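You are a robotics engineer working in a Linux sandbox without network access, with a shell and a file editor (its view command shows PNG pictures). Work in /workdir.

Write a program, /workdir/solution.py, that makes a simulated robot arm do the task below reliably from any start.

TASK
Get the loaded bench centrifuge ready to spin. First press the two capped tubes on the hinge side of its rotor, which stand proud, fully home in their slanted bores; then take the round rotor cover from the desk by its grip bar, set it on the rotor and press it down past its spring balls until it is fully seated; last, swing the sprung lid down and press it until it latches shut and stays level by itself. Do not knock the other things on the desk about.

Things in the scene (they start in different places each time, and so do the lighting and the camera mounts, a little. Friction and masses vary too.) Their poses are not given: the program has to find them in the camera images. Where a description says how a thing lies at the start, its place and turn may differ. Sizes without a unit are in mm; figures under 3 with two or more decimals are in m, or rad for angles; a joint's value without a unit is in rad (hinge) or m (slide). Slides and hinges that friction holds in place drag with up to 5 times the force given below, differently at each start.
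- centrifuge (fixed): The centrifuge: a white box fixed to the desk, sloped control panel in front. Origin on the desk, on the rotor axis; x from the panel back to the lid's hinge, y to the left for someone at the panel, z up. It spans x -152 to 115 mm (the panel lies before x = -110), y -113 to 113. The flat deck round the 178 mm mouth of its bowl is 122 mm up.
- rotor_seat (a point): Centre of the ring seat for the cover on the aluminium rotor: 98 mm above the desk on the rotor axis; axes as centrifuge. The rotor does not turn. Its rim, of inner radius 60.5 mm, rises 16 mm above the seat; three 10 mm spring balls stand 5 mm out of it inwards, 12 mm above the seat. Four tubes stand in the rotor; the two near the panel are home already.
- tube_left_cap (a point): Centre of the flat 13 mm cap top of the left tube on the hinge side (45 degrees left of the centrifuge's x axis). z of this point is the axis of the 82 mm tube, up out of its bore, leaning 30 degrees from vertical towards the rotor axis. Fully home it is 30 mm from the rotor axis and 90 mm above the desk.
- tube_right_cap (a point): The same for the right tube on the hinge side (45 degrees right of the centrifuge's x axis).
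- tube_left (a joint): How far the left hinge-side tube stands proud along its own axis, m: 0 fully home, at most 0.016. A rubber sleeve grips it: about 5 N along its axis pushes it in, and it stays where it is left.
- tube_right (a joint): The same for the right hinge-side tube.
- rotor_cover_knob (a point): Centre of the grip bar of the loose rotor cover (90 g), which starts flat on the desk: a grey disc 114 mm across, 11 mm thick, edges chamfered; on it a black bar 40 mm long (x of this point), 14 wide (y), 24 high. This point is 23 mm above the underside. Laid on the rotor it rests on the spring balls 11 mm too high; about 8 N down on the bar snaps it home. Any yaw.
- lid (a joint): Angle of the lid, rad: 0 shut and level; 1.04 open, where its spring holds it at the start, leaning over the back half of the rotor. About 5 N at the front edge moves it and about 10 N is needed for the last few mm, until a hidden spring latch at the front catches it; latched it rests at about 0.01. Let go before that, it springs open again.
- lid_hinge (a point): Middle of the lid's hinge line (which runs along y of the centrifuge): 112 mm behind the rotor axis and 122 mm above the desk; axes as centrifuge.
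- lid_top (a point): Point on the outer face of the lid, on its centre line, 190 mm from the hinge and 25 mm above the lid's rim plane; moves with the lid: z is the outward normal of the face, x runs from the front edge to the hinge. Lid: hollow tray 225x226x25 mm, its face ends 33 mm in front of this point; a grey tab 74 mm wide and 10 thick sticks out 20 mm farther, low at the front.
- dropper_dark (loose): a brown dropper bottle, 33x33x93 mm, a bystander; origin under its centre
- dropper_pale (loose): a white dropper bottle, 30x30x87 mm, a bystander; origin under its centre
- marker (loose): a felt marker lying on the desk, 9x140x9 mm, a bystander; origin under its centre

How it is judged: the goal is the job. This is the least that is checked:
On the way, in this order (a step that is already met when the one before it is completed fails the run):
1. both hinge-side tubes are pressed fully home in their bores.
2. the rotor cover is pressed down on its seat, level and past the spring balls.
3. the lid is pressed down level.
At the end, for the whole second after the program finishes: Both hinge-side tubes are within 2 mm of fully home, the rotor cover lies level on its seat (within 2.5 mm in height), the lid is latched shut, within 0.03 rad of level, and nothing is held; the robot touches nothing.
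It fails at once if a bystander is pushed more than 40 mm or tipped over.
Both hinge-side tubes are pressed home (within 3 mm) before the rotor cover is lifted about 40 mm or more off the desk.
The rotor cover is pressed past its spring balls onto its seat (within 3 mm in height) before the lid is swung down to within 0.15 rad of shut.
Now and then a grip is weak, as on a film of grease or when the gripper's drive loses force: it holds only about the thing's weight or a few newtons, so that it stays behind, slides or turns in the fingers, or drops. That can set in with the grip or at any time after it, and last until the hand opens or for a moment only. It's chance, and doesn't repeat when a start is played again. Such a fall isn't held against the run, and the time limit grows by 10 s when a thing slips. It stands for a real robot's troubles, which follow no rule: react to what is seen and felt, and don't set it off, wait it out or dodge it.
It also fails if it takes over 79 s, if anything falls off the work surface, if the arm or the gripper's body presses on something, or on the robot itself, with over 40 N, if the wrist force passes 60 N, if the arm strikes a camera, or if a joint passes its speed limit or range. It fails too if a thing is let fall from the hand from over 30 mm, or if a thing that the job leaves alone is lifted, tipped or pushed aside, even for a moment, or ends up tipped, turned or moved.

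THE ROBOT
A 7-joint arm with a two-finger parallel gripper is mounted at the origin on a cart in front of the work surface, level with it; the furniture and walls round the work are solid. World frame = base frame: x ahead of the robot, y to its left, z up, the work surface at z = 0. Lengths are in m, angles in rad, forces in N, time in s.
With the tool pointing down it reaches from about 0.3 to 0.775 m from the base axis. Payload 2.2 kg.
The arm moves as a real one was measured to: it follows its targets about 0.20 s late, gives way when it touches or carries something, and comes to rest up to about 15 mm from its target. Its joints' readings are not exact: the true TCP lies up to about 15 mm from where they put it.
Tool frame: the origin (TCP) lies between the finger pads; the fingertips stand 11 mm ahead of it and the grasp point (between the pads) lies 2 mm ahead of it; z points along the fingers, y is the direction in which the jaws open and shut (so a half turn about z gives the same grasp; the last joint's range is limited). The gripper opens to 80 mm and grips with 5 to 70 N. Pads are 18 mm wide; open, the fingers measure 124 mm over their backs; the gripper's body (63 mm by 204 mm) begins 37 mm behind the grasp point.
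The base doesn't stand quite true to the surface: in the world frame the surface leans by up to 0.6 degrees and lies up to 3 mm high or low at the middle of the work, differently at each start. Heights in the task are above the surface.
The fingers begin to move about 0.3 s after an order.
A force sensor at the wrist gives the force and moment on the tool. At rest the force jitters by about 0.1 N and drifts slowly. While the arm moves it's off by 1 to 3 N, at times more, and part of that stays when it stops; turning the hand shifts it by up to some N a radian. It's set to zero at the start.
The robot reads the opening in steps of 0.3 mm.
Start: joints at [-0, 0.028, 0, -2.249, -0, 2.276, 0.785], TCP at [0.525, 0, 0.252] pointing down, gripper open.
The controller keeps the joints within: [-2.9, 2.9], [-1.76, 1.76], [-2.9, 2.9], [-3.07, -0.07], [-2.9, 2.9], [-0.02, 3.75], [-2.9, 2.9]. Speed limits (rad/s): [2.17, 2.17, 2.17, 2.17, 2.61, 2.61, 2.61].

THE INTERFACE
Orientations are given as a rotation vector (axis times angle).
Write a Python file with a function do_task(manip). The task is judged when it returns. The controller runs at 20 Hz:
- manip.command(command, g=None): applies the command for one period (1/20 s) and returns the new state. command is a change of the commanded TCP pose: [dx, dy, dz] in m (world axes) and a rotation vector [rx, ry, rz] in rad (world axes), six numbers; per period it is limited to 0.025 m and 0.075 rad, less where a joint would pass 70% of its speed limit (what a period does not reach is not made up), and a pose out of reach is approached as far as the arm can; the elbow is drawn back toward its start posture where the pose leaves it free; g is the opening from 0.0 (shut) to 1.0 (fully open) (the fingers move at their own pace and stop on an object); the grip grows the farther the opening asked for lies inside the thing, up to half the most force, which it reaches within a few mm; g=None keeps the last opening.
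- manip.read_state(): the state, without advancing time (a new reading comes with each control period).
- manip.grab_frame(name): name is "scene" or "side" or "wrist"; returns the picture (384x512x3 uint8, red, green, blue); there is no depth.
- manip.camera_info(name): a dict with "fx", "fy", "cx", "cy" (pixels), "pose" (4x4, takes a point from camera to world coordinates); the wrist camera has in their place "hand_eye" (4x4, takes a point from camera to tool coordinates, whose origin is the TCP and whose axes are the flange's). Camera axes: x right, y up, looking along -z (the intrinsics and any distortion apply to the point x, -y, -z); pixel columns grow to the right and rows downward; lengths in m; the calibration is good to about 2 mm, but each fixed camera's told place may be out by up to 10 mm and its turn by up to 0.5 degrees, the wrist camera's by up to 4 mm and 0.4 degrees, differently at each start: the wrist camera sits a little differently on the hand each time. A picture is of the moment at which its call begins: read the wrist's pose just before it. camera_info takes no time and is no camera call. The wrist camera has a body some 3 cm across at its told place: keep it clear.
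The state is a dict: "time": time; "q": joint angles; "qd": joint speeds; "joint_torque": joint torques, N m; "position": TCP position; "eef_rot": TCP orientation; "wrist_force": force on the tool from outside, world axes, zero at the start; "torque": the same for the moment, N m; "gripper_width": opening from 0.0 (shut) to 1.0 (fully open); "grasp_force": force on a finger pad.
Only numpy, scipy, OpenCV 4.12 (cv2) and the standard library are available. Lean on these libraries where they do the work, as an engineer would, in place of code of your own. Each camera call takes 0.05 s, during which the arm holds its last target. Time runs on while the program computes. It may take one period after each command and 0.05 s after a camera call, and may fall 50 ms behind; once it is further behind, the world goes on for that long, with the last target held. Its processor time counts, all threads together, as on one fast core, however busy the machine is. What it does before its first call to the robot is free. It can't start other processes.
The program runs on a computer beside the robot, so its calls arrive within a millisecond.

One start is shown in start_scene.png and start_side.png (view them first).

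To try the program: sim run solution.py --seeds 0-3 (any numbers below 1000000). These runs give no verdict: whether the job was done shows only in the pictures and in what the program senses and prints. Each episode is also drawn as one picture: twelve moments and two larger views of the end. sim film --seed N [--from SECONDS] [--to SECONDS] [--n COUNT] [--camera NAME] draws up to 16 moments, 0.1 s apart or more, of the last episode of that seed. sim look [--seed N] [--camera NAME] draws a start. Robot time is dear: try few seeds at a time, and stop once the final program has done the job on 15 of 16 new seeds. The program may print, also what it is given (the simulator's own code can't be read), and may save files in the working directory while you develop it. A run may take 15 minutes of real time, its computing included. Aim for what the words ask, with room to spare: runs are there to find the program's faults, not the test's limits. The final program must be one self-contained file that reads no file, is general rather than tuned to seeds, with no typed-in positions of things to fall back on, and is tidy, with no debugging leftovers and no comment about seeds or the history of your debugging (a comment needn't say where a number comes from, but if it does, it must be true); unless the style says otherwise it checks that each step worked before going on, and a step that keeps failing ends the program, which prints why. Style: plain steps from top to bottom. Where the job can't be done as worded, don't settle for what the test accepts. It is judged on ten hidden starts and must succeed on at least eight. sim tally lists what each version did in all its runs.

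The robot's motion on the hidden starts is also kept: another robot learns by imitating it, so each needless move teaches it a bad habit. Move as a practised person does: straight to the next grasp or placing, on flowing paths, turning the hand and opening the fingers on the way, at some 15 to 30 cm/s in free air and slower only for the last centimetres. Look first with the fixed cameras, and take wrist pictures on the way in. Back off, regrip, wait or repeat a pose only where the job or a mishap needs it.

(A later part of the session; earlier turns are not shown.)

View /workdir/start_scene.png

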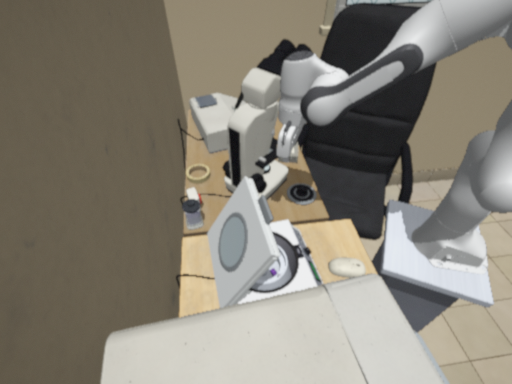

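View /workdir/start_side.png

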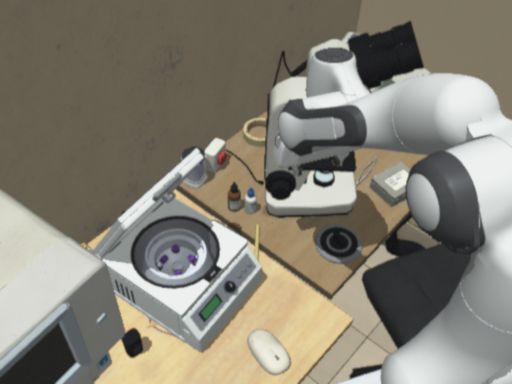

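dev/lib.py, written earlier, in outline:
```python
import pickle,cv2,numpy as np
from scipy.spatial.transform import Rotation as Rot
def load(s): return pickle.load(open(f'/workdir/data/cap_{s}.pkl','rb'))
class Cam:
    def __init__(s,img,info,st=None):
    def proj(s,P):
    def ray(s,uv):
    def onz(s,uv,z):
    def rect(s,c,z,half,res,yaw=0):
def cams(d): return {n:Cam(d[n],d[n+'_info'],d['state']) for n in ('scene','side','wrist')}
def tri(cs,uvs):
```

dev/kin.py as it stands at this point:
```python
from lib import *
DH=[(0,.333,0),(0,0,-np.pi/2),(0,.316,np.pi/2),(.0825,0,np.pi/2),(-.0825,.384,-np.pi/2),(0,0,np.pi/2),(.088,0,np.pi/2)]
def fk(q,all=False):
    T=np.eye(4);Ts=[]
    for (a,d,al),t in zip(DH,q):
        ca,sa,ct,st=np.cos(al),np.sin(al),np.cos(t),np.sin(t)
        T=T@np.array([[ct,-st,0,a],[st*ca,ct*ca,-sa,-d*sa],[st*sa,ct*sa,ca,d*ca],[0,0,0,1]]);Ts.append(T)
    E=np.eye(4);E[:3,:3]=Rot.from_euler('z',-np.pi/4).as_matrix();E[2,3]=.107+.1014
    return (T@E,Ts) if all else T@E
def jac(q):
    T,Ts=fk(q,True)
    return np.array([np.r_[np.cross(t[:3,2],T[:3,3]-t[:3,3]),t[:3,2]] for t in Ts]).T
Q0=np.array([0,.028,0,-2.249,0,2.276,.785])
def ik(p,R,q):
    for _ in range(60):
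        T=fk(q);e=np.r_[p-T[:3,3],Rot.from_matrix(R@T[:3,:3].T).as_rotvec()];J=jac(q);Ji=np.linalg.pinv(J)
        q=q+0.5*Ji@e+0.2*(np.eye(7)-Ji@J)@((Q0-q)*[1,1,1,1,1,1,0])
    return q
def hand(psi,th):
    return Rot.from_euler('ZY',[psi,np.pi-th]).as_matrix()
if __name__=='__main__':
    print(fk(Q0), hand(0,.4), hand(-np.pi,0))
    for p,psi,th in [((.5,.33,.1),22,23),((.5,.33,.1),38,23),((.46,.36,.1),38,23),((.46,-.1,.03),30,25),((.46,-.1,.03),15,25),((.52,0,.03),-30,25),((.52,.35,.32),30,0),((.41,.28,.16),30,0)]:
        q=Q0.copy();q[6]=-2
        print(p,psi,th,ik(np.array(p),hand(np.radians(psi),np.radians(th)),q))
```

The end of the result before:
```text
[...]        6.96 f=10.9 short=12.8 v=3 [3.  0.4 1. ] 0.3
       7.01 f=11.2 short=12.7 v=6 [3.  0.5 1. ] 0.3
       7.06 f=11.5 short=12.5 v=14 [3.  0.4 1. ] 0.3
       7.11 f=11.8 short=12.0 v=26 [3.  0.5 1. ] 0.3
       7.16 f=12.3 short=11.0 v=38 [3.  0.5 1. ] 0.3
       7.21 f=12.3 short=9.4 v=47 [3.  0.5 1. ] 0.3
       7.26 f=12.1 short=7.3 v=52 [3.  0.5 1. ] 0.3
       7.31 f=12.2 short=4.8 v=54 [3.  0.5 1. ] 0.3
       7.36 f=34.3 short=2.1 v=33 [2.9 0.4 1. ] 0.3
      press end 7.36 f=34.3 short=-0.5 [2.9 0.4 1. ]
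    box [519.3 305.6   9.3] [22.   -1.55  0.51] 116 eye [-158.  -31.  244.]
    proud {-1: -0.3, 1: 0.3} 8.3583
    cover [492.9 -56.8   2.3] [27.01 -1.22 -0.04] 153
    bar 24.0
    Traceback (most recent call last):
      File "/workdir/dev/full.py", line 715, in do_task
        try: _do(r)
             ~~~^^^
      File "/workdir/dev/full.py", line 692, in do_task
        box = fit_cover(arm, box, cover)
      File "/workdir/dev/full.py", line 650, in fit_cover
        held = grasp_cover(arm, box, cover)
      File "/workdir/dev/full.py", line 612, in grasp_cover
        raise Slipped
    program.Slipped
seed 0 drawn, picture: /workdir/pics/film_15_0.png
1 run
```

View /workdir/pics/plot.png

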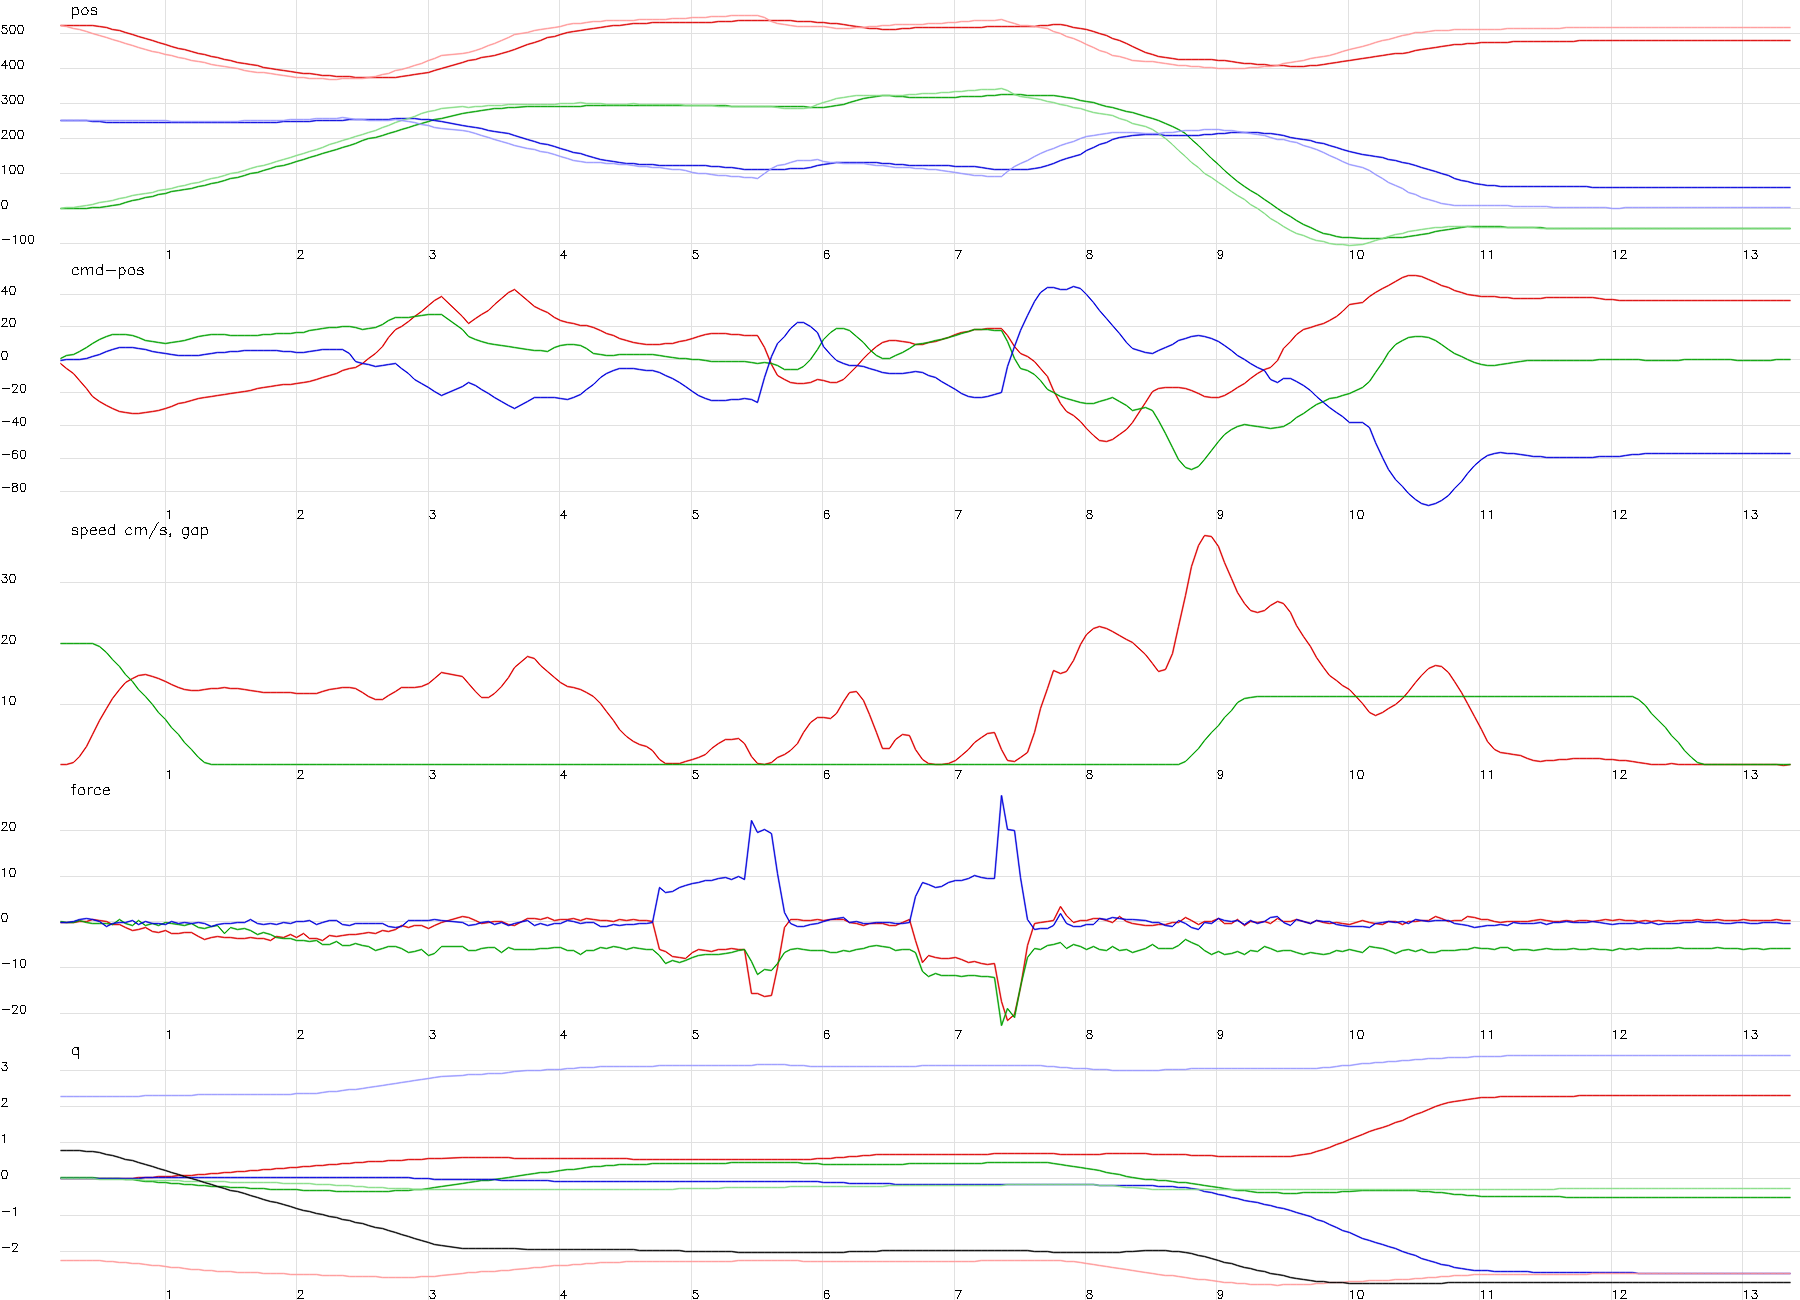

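```bash
cd /workdir/dev; cat > ns.py <<'E'
from lib import *
from kin import *
log,_=pickle.load(open('../data/e1.pkl','rb'));runs=[[s for x,s in log]]
for f in ('e2_0','a_0'): runs.append([l[2] for l in pickle.load(open(f'../data/{f}.pkl','rb'))['log']])
for r in runs[::2]:
    t=np.array([s['time'] for s in r]);q=np.array([s['q'] for s in r])
    for i in range(4,len(r)-4,8):
        J=jac(q[i]);U,S,V=np.linalg.svd(J);n=V[-1]*np.sign(V[-1,0]);qd=(q[i+4]-q[i-4])/(t[i+4]-t[i-4])
        print('%.1f'%t[i],q[i].round(2),'n',n.round(2),'rate %.3f |qd| %.2f pull %.2f smin %.3f'%(n@qd,np.linalg.norm(qd),n@(Q0-q[i]),S[-1]))
    print()
E
python3 ns.py
```

View /workdir/pics/film_15_0.png

```text
0.3 [-0.    0.03  0.   -2.25  0.    2.28  0.79] n [ 0.71 -0.   -0.71  0.    0.03 -0.   -0.02] rate -0.005 |qd| 0.07 pull 0.00 smin 0.213
0.7 [ 0.    0.03  0.01 -2.26  0.    2.28  0.69] n [ 0.71 -0.   -0.71  0.    0.02 -0.   -0.02] rate 0.005 |qd| 0.42 pull 0.00 smin 0.214
1.1 [ 0.03 -0.03  0.03 -2.32  0.    2.28  0.47] n [ 0.71  0.   -0.71 -0.   -0.03  0.    0.02] rate 0.036 |qd| 0.75 pull 0.00 smin 0.218
1.5 [ 0.09 -0.11  0.04 -2.4   0.    2.29  0.15] n [ 0.7   0.   -0.7  -0.   -0.1   0.    0.07] rate 0.047 |qd| 0.93 pull 0.01 smin 0.223
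1.9 [ 0.17 -0.16  0.05 -2.46 -0.    2.29 -0.22] n [ 0.7   0.01 -0.69  0.   -0.15 -0.    0.11] rate 0.025 |qd| 0.99 pull 0.02 smin 0.225
2.3 [ 0.27 -0.17  0.07 -2.46 -0.04  2.29 -0.59] n [ 0.7   0.01 -0.69  0.   -0.15 -0.    0.12] rate 0.034 |qd| 0.94 pull 0.02 smin 0.224
2.7 [ 0.35 -0.16  0.1  -2.46 -0.15  2.33 -0.93] n [ 0.7   0.01 -0.69  0.   -0.15 -0.02  0.11] rate 0.033 |qd| 0.94 pull 0.01 smin 0.223
3.1 [ 0.41 -0.12  0.11 -2.46 -0.26  2.48 -1.26] n [ 0.7   0.01 -0.7   0.01 -0.13 -0.02  0.09] rate 0.019 |qd| 0.95 pull -0.04 smin 0.220
3.5 [ 0.44 -0.07  0.11 -2.47 -0.3   2.66 -1.57] n [ 0.7   0.01 -0.7   0.01 -0.1  -0.01  0.07] rate 0.001 |qd| 0.86 pull -0.08 smin 0.193
3.9 [ 0.46 -0.03  0.1  -2.47 -0.3   2.79 -1.83] n [ 0.7   0.   -0.71  0.   -0.05 -0.01  0.04] rate 0.040 |qd| 0.55 pull -0.17 smin 0.158
4.3 [ 0.48 -0.02  0.08 -2.47 -0.27  2.83 -1.94] n [ 0.71  0.   -0.71  0.   -0.03 -0.    0.02] rate 0.032 |qd| 0.09 pull -0.22 smin 0.148
4.7 [ 0.48 -0.02  0.08 -2.47 -0.27  2.83 -1.94] n [ 0.71  0.   -0.71  0.   -0.03 -0.    0.02] rate 0.028 |qd| 0.03 pull -0.24 smin 0.149
5.2 [ 0.49 -0.02  0.07 -2.47 -0.27  2.83 -1.94] n [ 0.71  0.   -0.71  0.   -0.03 -0.    0.02] rate 0.018 |qd| 0.02 pull -0.25 smin 0.150
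5.7 [ 0.5   0.01  0.06 -2.47 -0.27  2.87 -1.94] n [ 0.71 -0.   -0.71 -0.    0.03  0.   -0.02] rate 0.053 |qd| 0.28 pull -0.36 smin 0.140
6.0 [ 0.51  0.11  0.03 -2.45 -0.28  2.94 -1.94] n [ 0.68 -0.01 -0.65 -0.01  0.26  0.02 -0.19] rate 0.063 |qd| 0.20 pull -0.80 smin 0.121
6.5 [ 0.53  0.13  0.01 -2.44 -0.28  2.94 -1.94] n [ 0.68 -0.   -0.64 -0.02  0.29  0.02 -0.21] rate 0.046 |qd| 0.05 pull -0.87 smin 0.122
6.9 [ 0.54  0.13 -0.   -2.44 -0.28  2.95 -1.94] n [ 0.68 -0.   -0.64 -0.02  0.29  0.02 -0.22] rate 0.061 |qd| 0.13 pull -0.90 smin 0.122
7.3 [ 0.57  0.22 -0.04 -2.41 -0.3   3.01 -1.92] n [ 0.59 -0.   -0.52 -0.03  0.49  0.04 -0.37] rate 0.075 |qd| 0.36 pull -1.25 smin 0.117
7.7 [ 0.6   0.28 -0.07 -2.38 -0.31  3.03 -1.92] n [ 0.51  0.   -0.43 -0.04  0.59  0.04 -0.45] rate 0.037 |qd| 0.08 pull -1.42 smin 0.123
8.2 [ 0.62  0.28 -0.09 -2.38 -0.31  3.03 -1.92] n [ 0.51  0.   -0.43 -0.04  0.59  0.04 -0.45] rate 0.019 |qd| 0.03 pull -1.44 smin 0.123
8.7 [ 0.62  0.28 -0.09 -2.37 -0.31  3.03 -1.92] n [ 0.51  0.   -0.43 -0.04  0.59  0.04 -0.45] rate 0.013 |qd| 0.02 pull -1.44 smin 0.123
9.1 [ 0.63  0.28 -0.1  -2.37 -0.3   3.03 -1.92] n [ 0.51  0.01 -0.43 -0.04  0.59  0.04 -0.46] rate 0.044 |qd| 0.05 pull -1.45 smin 0.124
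9.5 [ 0.65  0.28 -0.11 -2.37 -0.29  3.03 -1.92] n [ 0.5   0.01 -0.42 -0.03  0.6   0.04 -0.46] rate 0.039 |qd| 0.04 pull -1.47 smin 0.124
9.9 [ 0.66  0.28 -0.12 -2.37 -0.28  3.03 -1.92] n [ 0.5   0.01 -0.42 -0.03  0.6   0.04 -0.46] rate 0.039 |qd| 0.05 pull -1.49 smin 0.125
10.3 [ 0.67  0.28 -0.13 -2.37 -0.27  3.03 -1.92] n [ 0.5   0.01 -0.42 -0.03  0.6   0.04 -0.46] rate 0.037 |qd| 0.04 pull -1.51 smin 0.125
10.8 [ 0.68  0.28 -0.14 -2.37 -0.26  3.03 -1.93] n [ 0.5   0.01 -0.42 -0.03  0.6   0.04 -0.46] rate 0.035 |qd| 0.04 pull -1.53 smin 0.126
11.2 [ 0.68  0.28 -0.14 -2.37 -0.26  3.03 -1.94] n [ 0.5   0.01 -0.42 -0.03  0.6   0.04 -0.46] rate 0.028 |qd| 0.03 pull -1.54 smin 0.126
11.7 [ 0.68  0.29 -0.14 -2.37 -0.25  3.03 -1.95] n [ 0.5   0.01 -0.41 -0.03  0.6   0.04 -0.46] rate 0.025 |qd| 0.03 pull -1.55 smin 0.127
12.1 [ 0.69  0.29 -0.15 -2.37 -0.24  3.03 -1.95] n [ 0.5   0.01 -0.41 -0.03  0.6   0.04 -0.46] rate 0.022 |qd| 0.02 pull -1.56 smin 0.127
12.5 [ 0.69  0.29 -0.15 -2.37 -0.24  3.03 -1.96] n [ 0.5   0.01 -0.41 -0.03  0.6   0.03 -0.46] rate 0.019 |qd| 0.02 pull -1.57 smin 0.127
12.9 [ 0.7   0.29 -0.16 -2.37 -0.23  3.03 -1.96] n [ 0.5   0.02 -0.41 -0.03  0.61  0.03 -0.46] rate 0.026 |qd| 0.03 pull -1.58 smin 0.128
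13.3 [ 0.73  0.29 -0.17 -2.36 -0.22  3.03 -1.96] n [ 0.49  0.02 -0.4  -0.03  0.61  0.03 -0.47] rate 0.062 |qd| 0.10 pull -1.61 smin 0.129
13.8 [ 0.74  0.3  -0.17 -2.36 -0.22  3.03 -1.96] n [ 0.48  0.02 -0.4  -0.03  0.62  0.03 -0.47] rate 0.008 |qd| 0.02 pull -1.62 smin 0.130
14.2 [ 0.73  0.3  -0.18 -2.36 -0.21  3.03 -1.97] n [ 0.48  0.02 -0.4  -0.03  0.62  0.03 -0.47] rate 0.003 |qd| 0.03 pull -1.63 smin 0.130

0.4 [-0.    0.03  0.   -2.25 -0.    2.28  0.77] n [ 0.71 -0.   -0.71 -0.    0.03  0.   -0.02] rate -0.005 |qd| 0.38 pull 0.00 smin 0.213
0.8 [ 0.03 -0.04  0.03 -2.35 -0.03  2.29  0.45] n [ 0.71  0.   -0.71  0.   -0.04 -0.    0.03] rate 0.045 |qd| 1.15 pull 0.00 smin 0.220
1.2 [ 0.11 -0.16  0.04 -2.49 -0.06  2.32  0.01] n [ 0.69  0.   -0.69  0.   -0.15 -0.01  0.12] rate 0.031 |qd| 1.17 pull 0.03 smin 0.226
1.6 [ 0.21 -0.24  0.04 -2.58 -0.09  2.34 -0.41] n [ 0.67  0.01 -0.68  0.   -0.23 -0.01  0.17] rate 0.023 |qd| 1.08 pull 0.07 smin 0.223
2.0 [ 0.32 -0.3   0.04 -2.63 -0.12  2.35 -0.81] n [ 0.66  0.01 -0.67  0.01 -0.28 -0.02  0.21] rate 0.016 |qd| 1.03 pull 0.12 smin 0.219
2.4 [ 0.44 -0.34  0.05 -2.68 -0.19  2.46 -1.16] n [ 0.63  0.01 -0.65  0.01 -0.34 -0.04  0.25] rate -0.011 |qd| 1.00 pull 0.19 smin 0.208
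2.8 [ 0.52 -0.32  0.04 -2.71 -0.27  2.66 -1.52] n [ 0.59  0.01 -0.64  0.02 -0.4  -0.05  0.28] rate -0.095 |qd| 1.25 pull 0.30 smin 0.190
3.3 [ 0.58 -0.09 -0.02 -2.6  -0.28  2.88 -1.91] n [ 0.67  0.   -0.7   0.01 -0.19 -0.02  0.14] rate 0.031 |qd| 0.71 pull -0.07 smin 0.142
3.8 [ 0.57  0.11 -0.05 -2.47 -0.3   2.98 -1.94] n [ 0.68 -0.   -0.64 -0.02  0.28  0.02 -0.21] rate 0.023 |qd| 0.66 pull -0.93 smin 0.108
4.2 [ 0.56  0.3  -0.07 -2.35 -0.3   3.07 -1.95] n [ 0.46  0.   -0.37 -0.04  0.63  0.04 -0.49] rate 0.015 |qd| 0.49 pull -1.48 smin 0.117
4.6 [ 0.55  0.4  -0.08 -2.29 -0.3   3.12 -1.96] n [ 0.33 -0.   -0.22 -0.04  0.72  0.04 -0.57] rate 0.054 |qd| 0.19 pull -1.59 smin 0.131
5.0 [ 0.55  0.42 -0.07 -2.27 -0.27  3.12 -1.99] n [ 0.3   0.   -0.2  -0.04  0.73  0.04 -0.58] rate 0.089 |qd| 0.10 pull -1.63 smin 0.136
5.4 [ 0.54  0.45 -0.07 -2.26 -0.24  3.14 -2.02] n [ 0.26 -0.   -0.15 -0.04  0.74  0.03 -0.6 ] rate 0.075 |qd| 0.13 pull -1.68 smin 0.142
5.8 [ 0.54  0.45 -0.07 -2.26 -0.22  3.14 -2.03] n [ 0.25  0.   -0.14 -0.04  0.74  0.03 -0.6 ] rate 0.056 |qd| 0.17 pull -1.70 smin 0.144
6.2 [ 0.6   0.39 -0.11 -2.28 -0.2   3.09 -2.02] n [ 0.35  0.01 -0.25 -0.03  0.71  0.03 -0.56] rate 0.084 |qd| 0.31 pull -1.69 smin 0.139
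6.6 [ 0.68  0.41 -0.14 -2.28 -0.19  3.11 -1.99] n [ 0.32  0.01 -0.21 -0.03  0.72  0.03 -0.58] rate 0.041 |qd| 0.13 pull -1.73 smin 0.141
7.0 [ 0.68  0.43 -0.15 -2.28 -0.18  3.12 -1.99] n [ 0.29  0.01 -0.18 -0.03  0.73  0.02 -0.59] rate 0.027 |qd| 0.05 pull -1.75 smin 0.143
7.4 [ 0.69  0.46 -0.15 -2.25 -0.17  3.12 -1.99] n [ 0.27  0.01 -0.16 -0.03  0.74  0.02 -0.59] rate 0.026 |qd| 0.09 pull -1.76 smin 0.153
7.8 [ 0.69  0.43 -0.15 -2.25 -0.16  3.11 -2.02] n [ 0.31  0.01 -0.21 -0.03  0.72  0.02 -0.58] rate 0.069 |qd| 0.42 pull -1.77 smin 0.146
8.2 [ 0.69  0.19 -0.17 -2.4  -0.17  3.01 -2.04] n [ 0.6   0.02 -0.54 -0.02  0.47  0.02 -0.36] rate -0.104 |qd| 0.93 pull -1.45 smin 0.113
8.6 [ 0.68 -0.06 -0.2  -2.65 -0.28  3.01 -1.99] n [ 0.68 -0.01 -0.71  0.01 -0.17 -0.01  0.13] rate 0.072 |qd| 0.67 pull -0.28 smin 0.094
9.0 [ 0.63 -0.23 -0.42 -2.83 -0.28  3.05 -2.25] n [ 0.41 -0.03 -0.54  0.03 -0.59 -0.03  0.43] rate -0.020 |qd| 1.37 pull 0.70 smin 0.099
9.4 [ 0.62 -0.38 -0.74 -2.93 -0.28  3.05 -2.6 ] n [ 0.22 -0.06 -0.4   0.04 -0.72 -0.04  0.51] rate -0.041 |qd| 1.16 pull 1.13 smin 0.090
9.8 [ 0.81 -0.38 -1.18 -2.88 -0.28  3.07 -2.84] n [ 0.13 -0.09 -0.31  0.04 -0.76 -0.04  0.55] rate 0.410 |qd| 1.84 pull 1.31 smin 0.067
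10.3 [ 1.42 -0.32 -1.8  -2.8  -0.28  3.22 -2.87] n [ 0.03 -0.02 -0.2   0.04 -0.77 -0.02  0.6 ] rate 0.297 |qd| 1.89 pull 1.61 smin 0.052
10.7 [ 1.99 -0.37 -2.31 -2.72 -0.28  3.33 -2.87] n [ 0.11  0.02 -0.27  0.04 -0.73  0.    0.61] rate 0.413 |qd| 1.64 pull 1.23 smin 0.073
11.1 [ 2.25 -0.49 -2.54 -2.64 -0.28  3.38 -2.87] n [ 0.15  0.03 -0.3   0.04 -0.71  0.01  0.62] rate 0.107 |qd| 0.39 pull 1.00 smin 0.110
11.5 [ 2.28 -0.49 -2.57 -2.63 -0.28  3.41 -2.87] n [ 0.18  0.04 -0.32  0.04 -0.69  0.01  0.62] rate 0.007 |qd| 0.08 pull 0.87 smin 0.114
11.9 [ 2.3  -0.5  -2.59 -2.62 -0.27  3.42 -2.87] n [ 0.19  0.04 -0.32  0.04 -0.69  0.01  0.62] rate -0.002 |qd| 0.07 pull 0.84 smin 0.118
12.3 [ 2.31 -0.51 -2.6  -2.62 -0.26  3.42 -2.87] n [ 0.19  0.04 -0.33  0.04 -0.68  0.01  0.62] rate 0.001 |qd| 0.02 pull 0.82 smin 0.122
12.7 [ 2.31 -0.51 -2.6  -2.62 -0.26  3.42 -2.87] n [ 0.19  0.04 -0.33  0.04 -0.68  0.01  0.62] rate -0.001 |qd| 0.01 pull 0.81 smin 0.122
13.1 [ 2.31 -0.51 -2.6  -2.62 -0.26  3.42 -2.87] n [ 0.19  0.05 -0.33  0.04 -0.68  0.01  0.62] rate 0.000 |qd| 0.00 pull 0.81 smin 0.122
```

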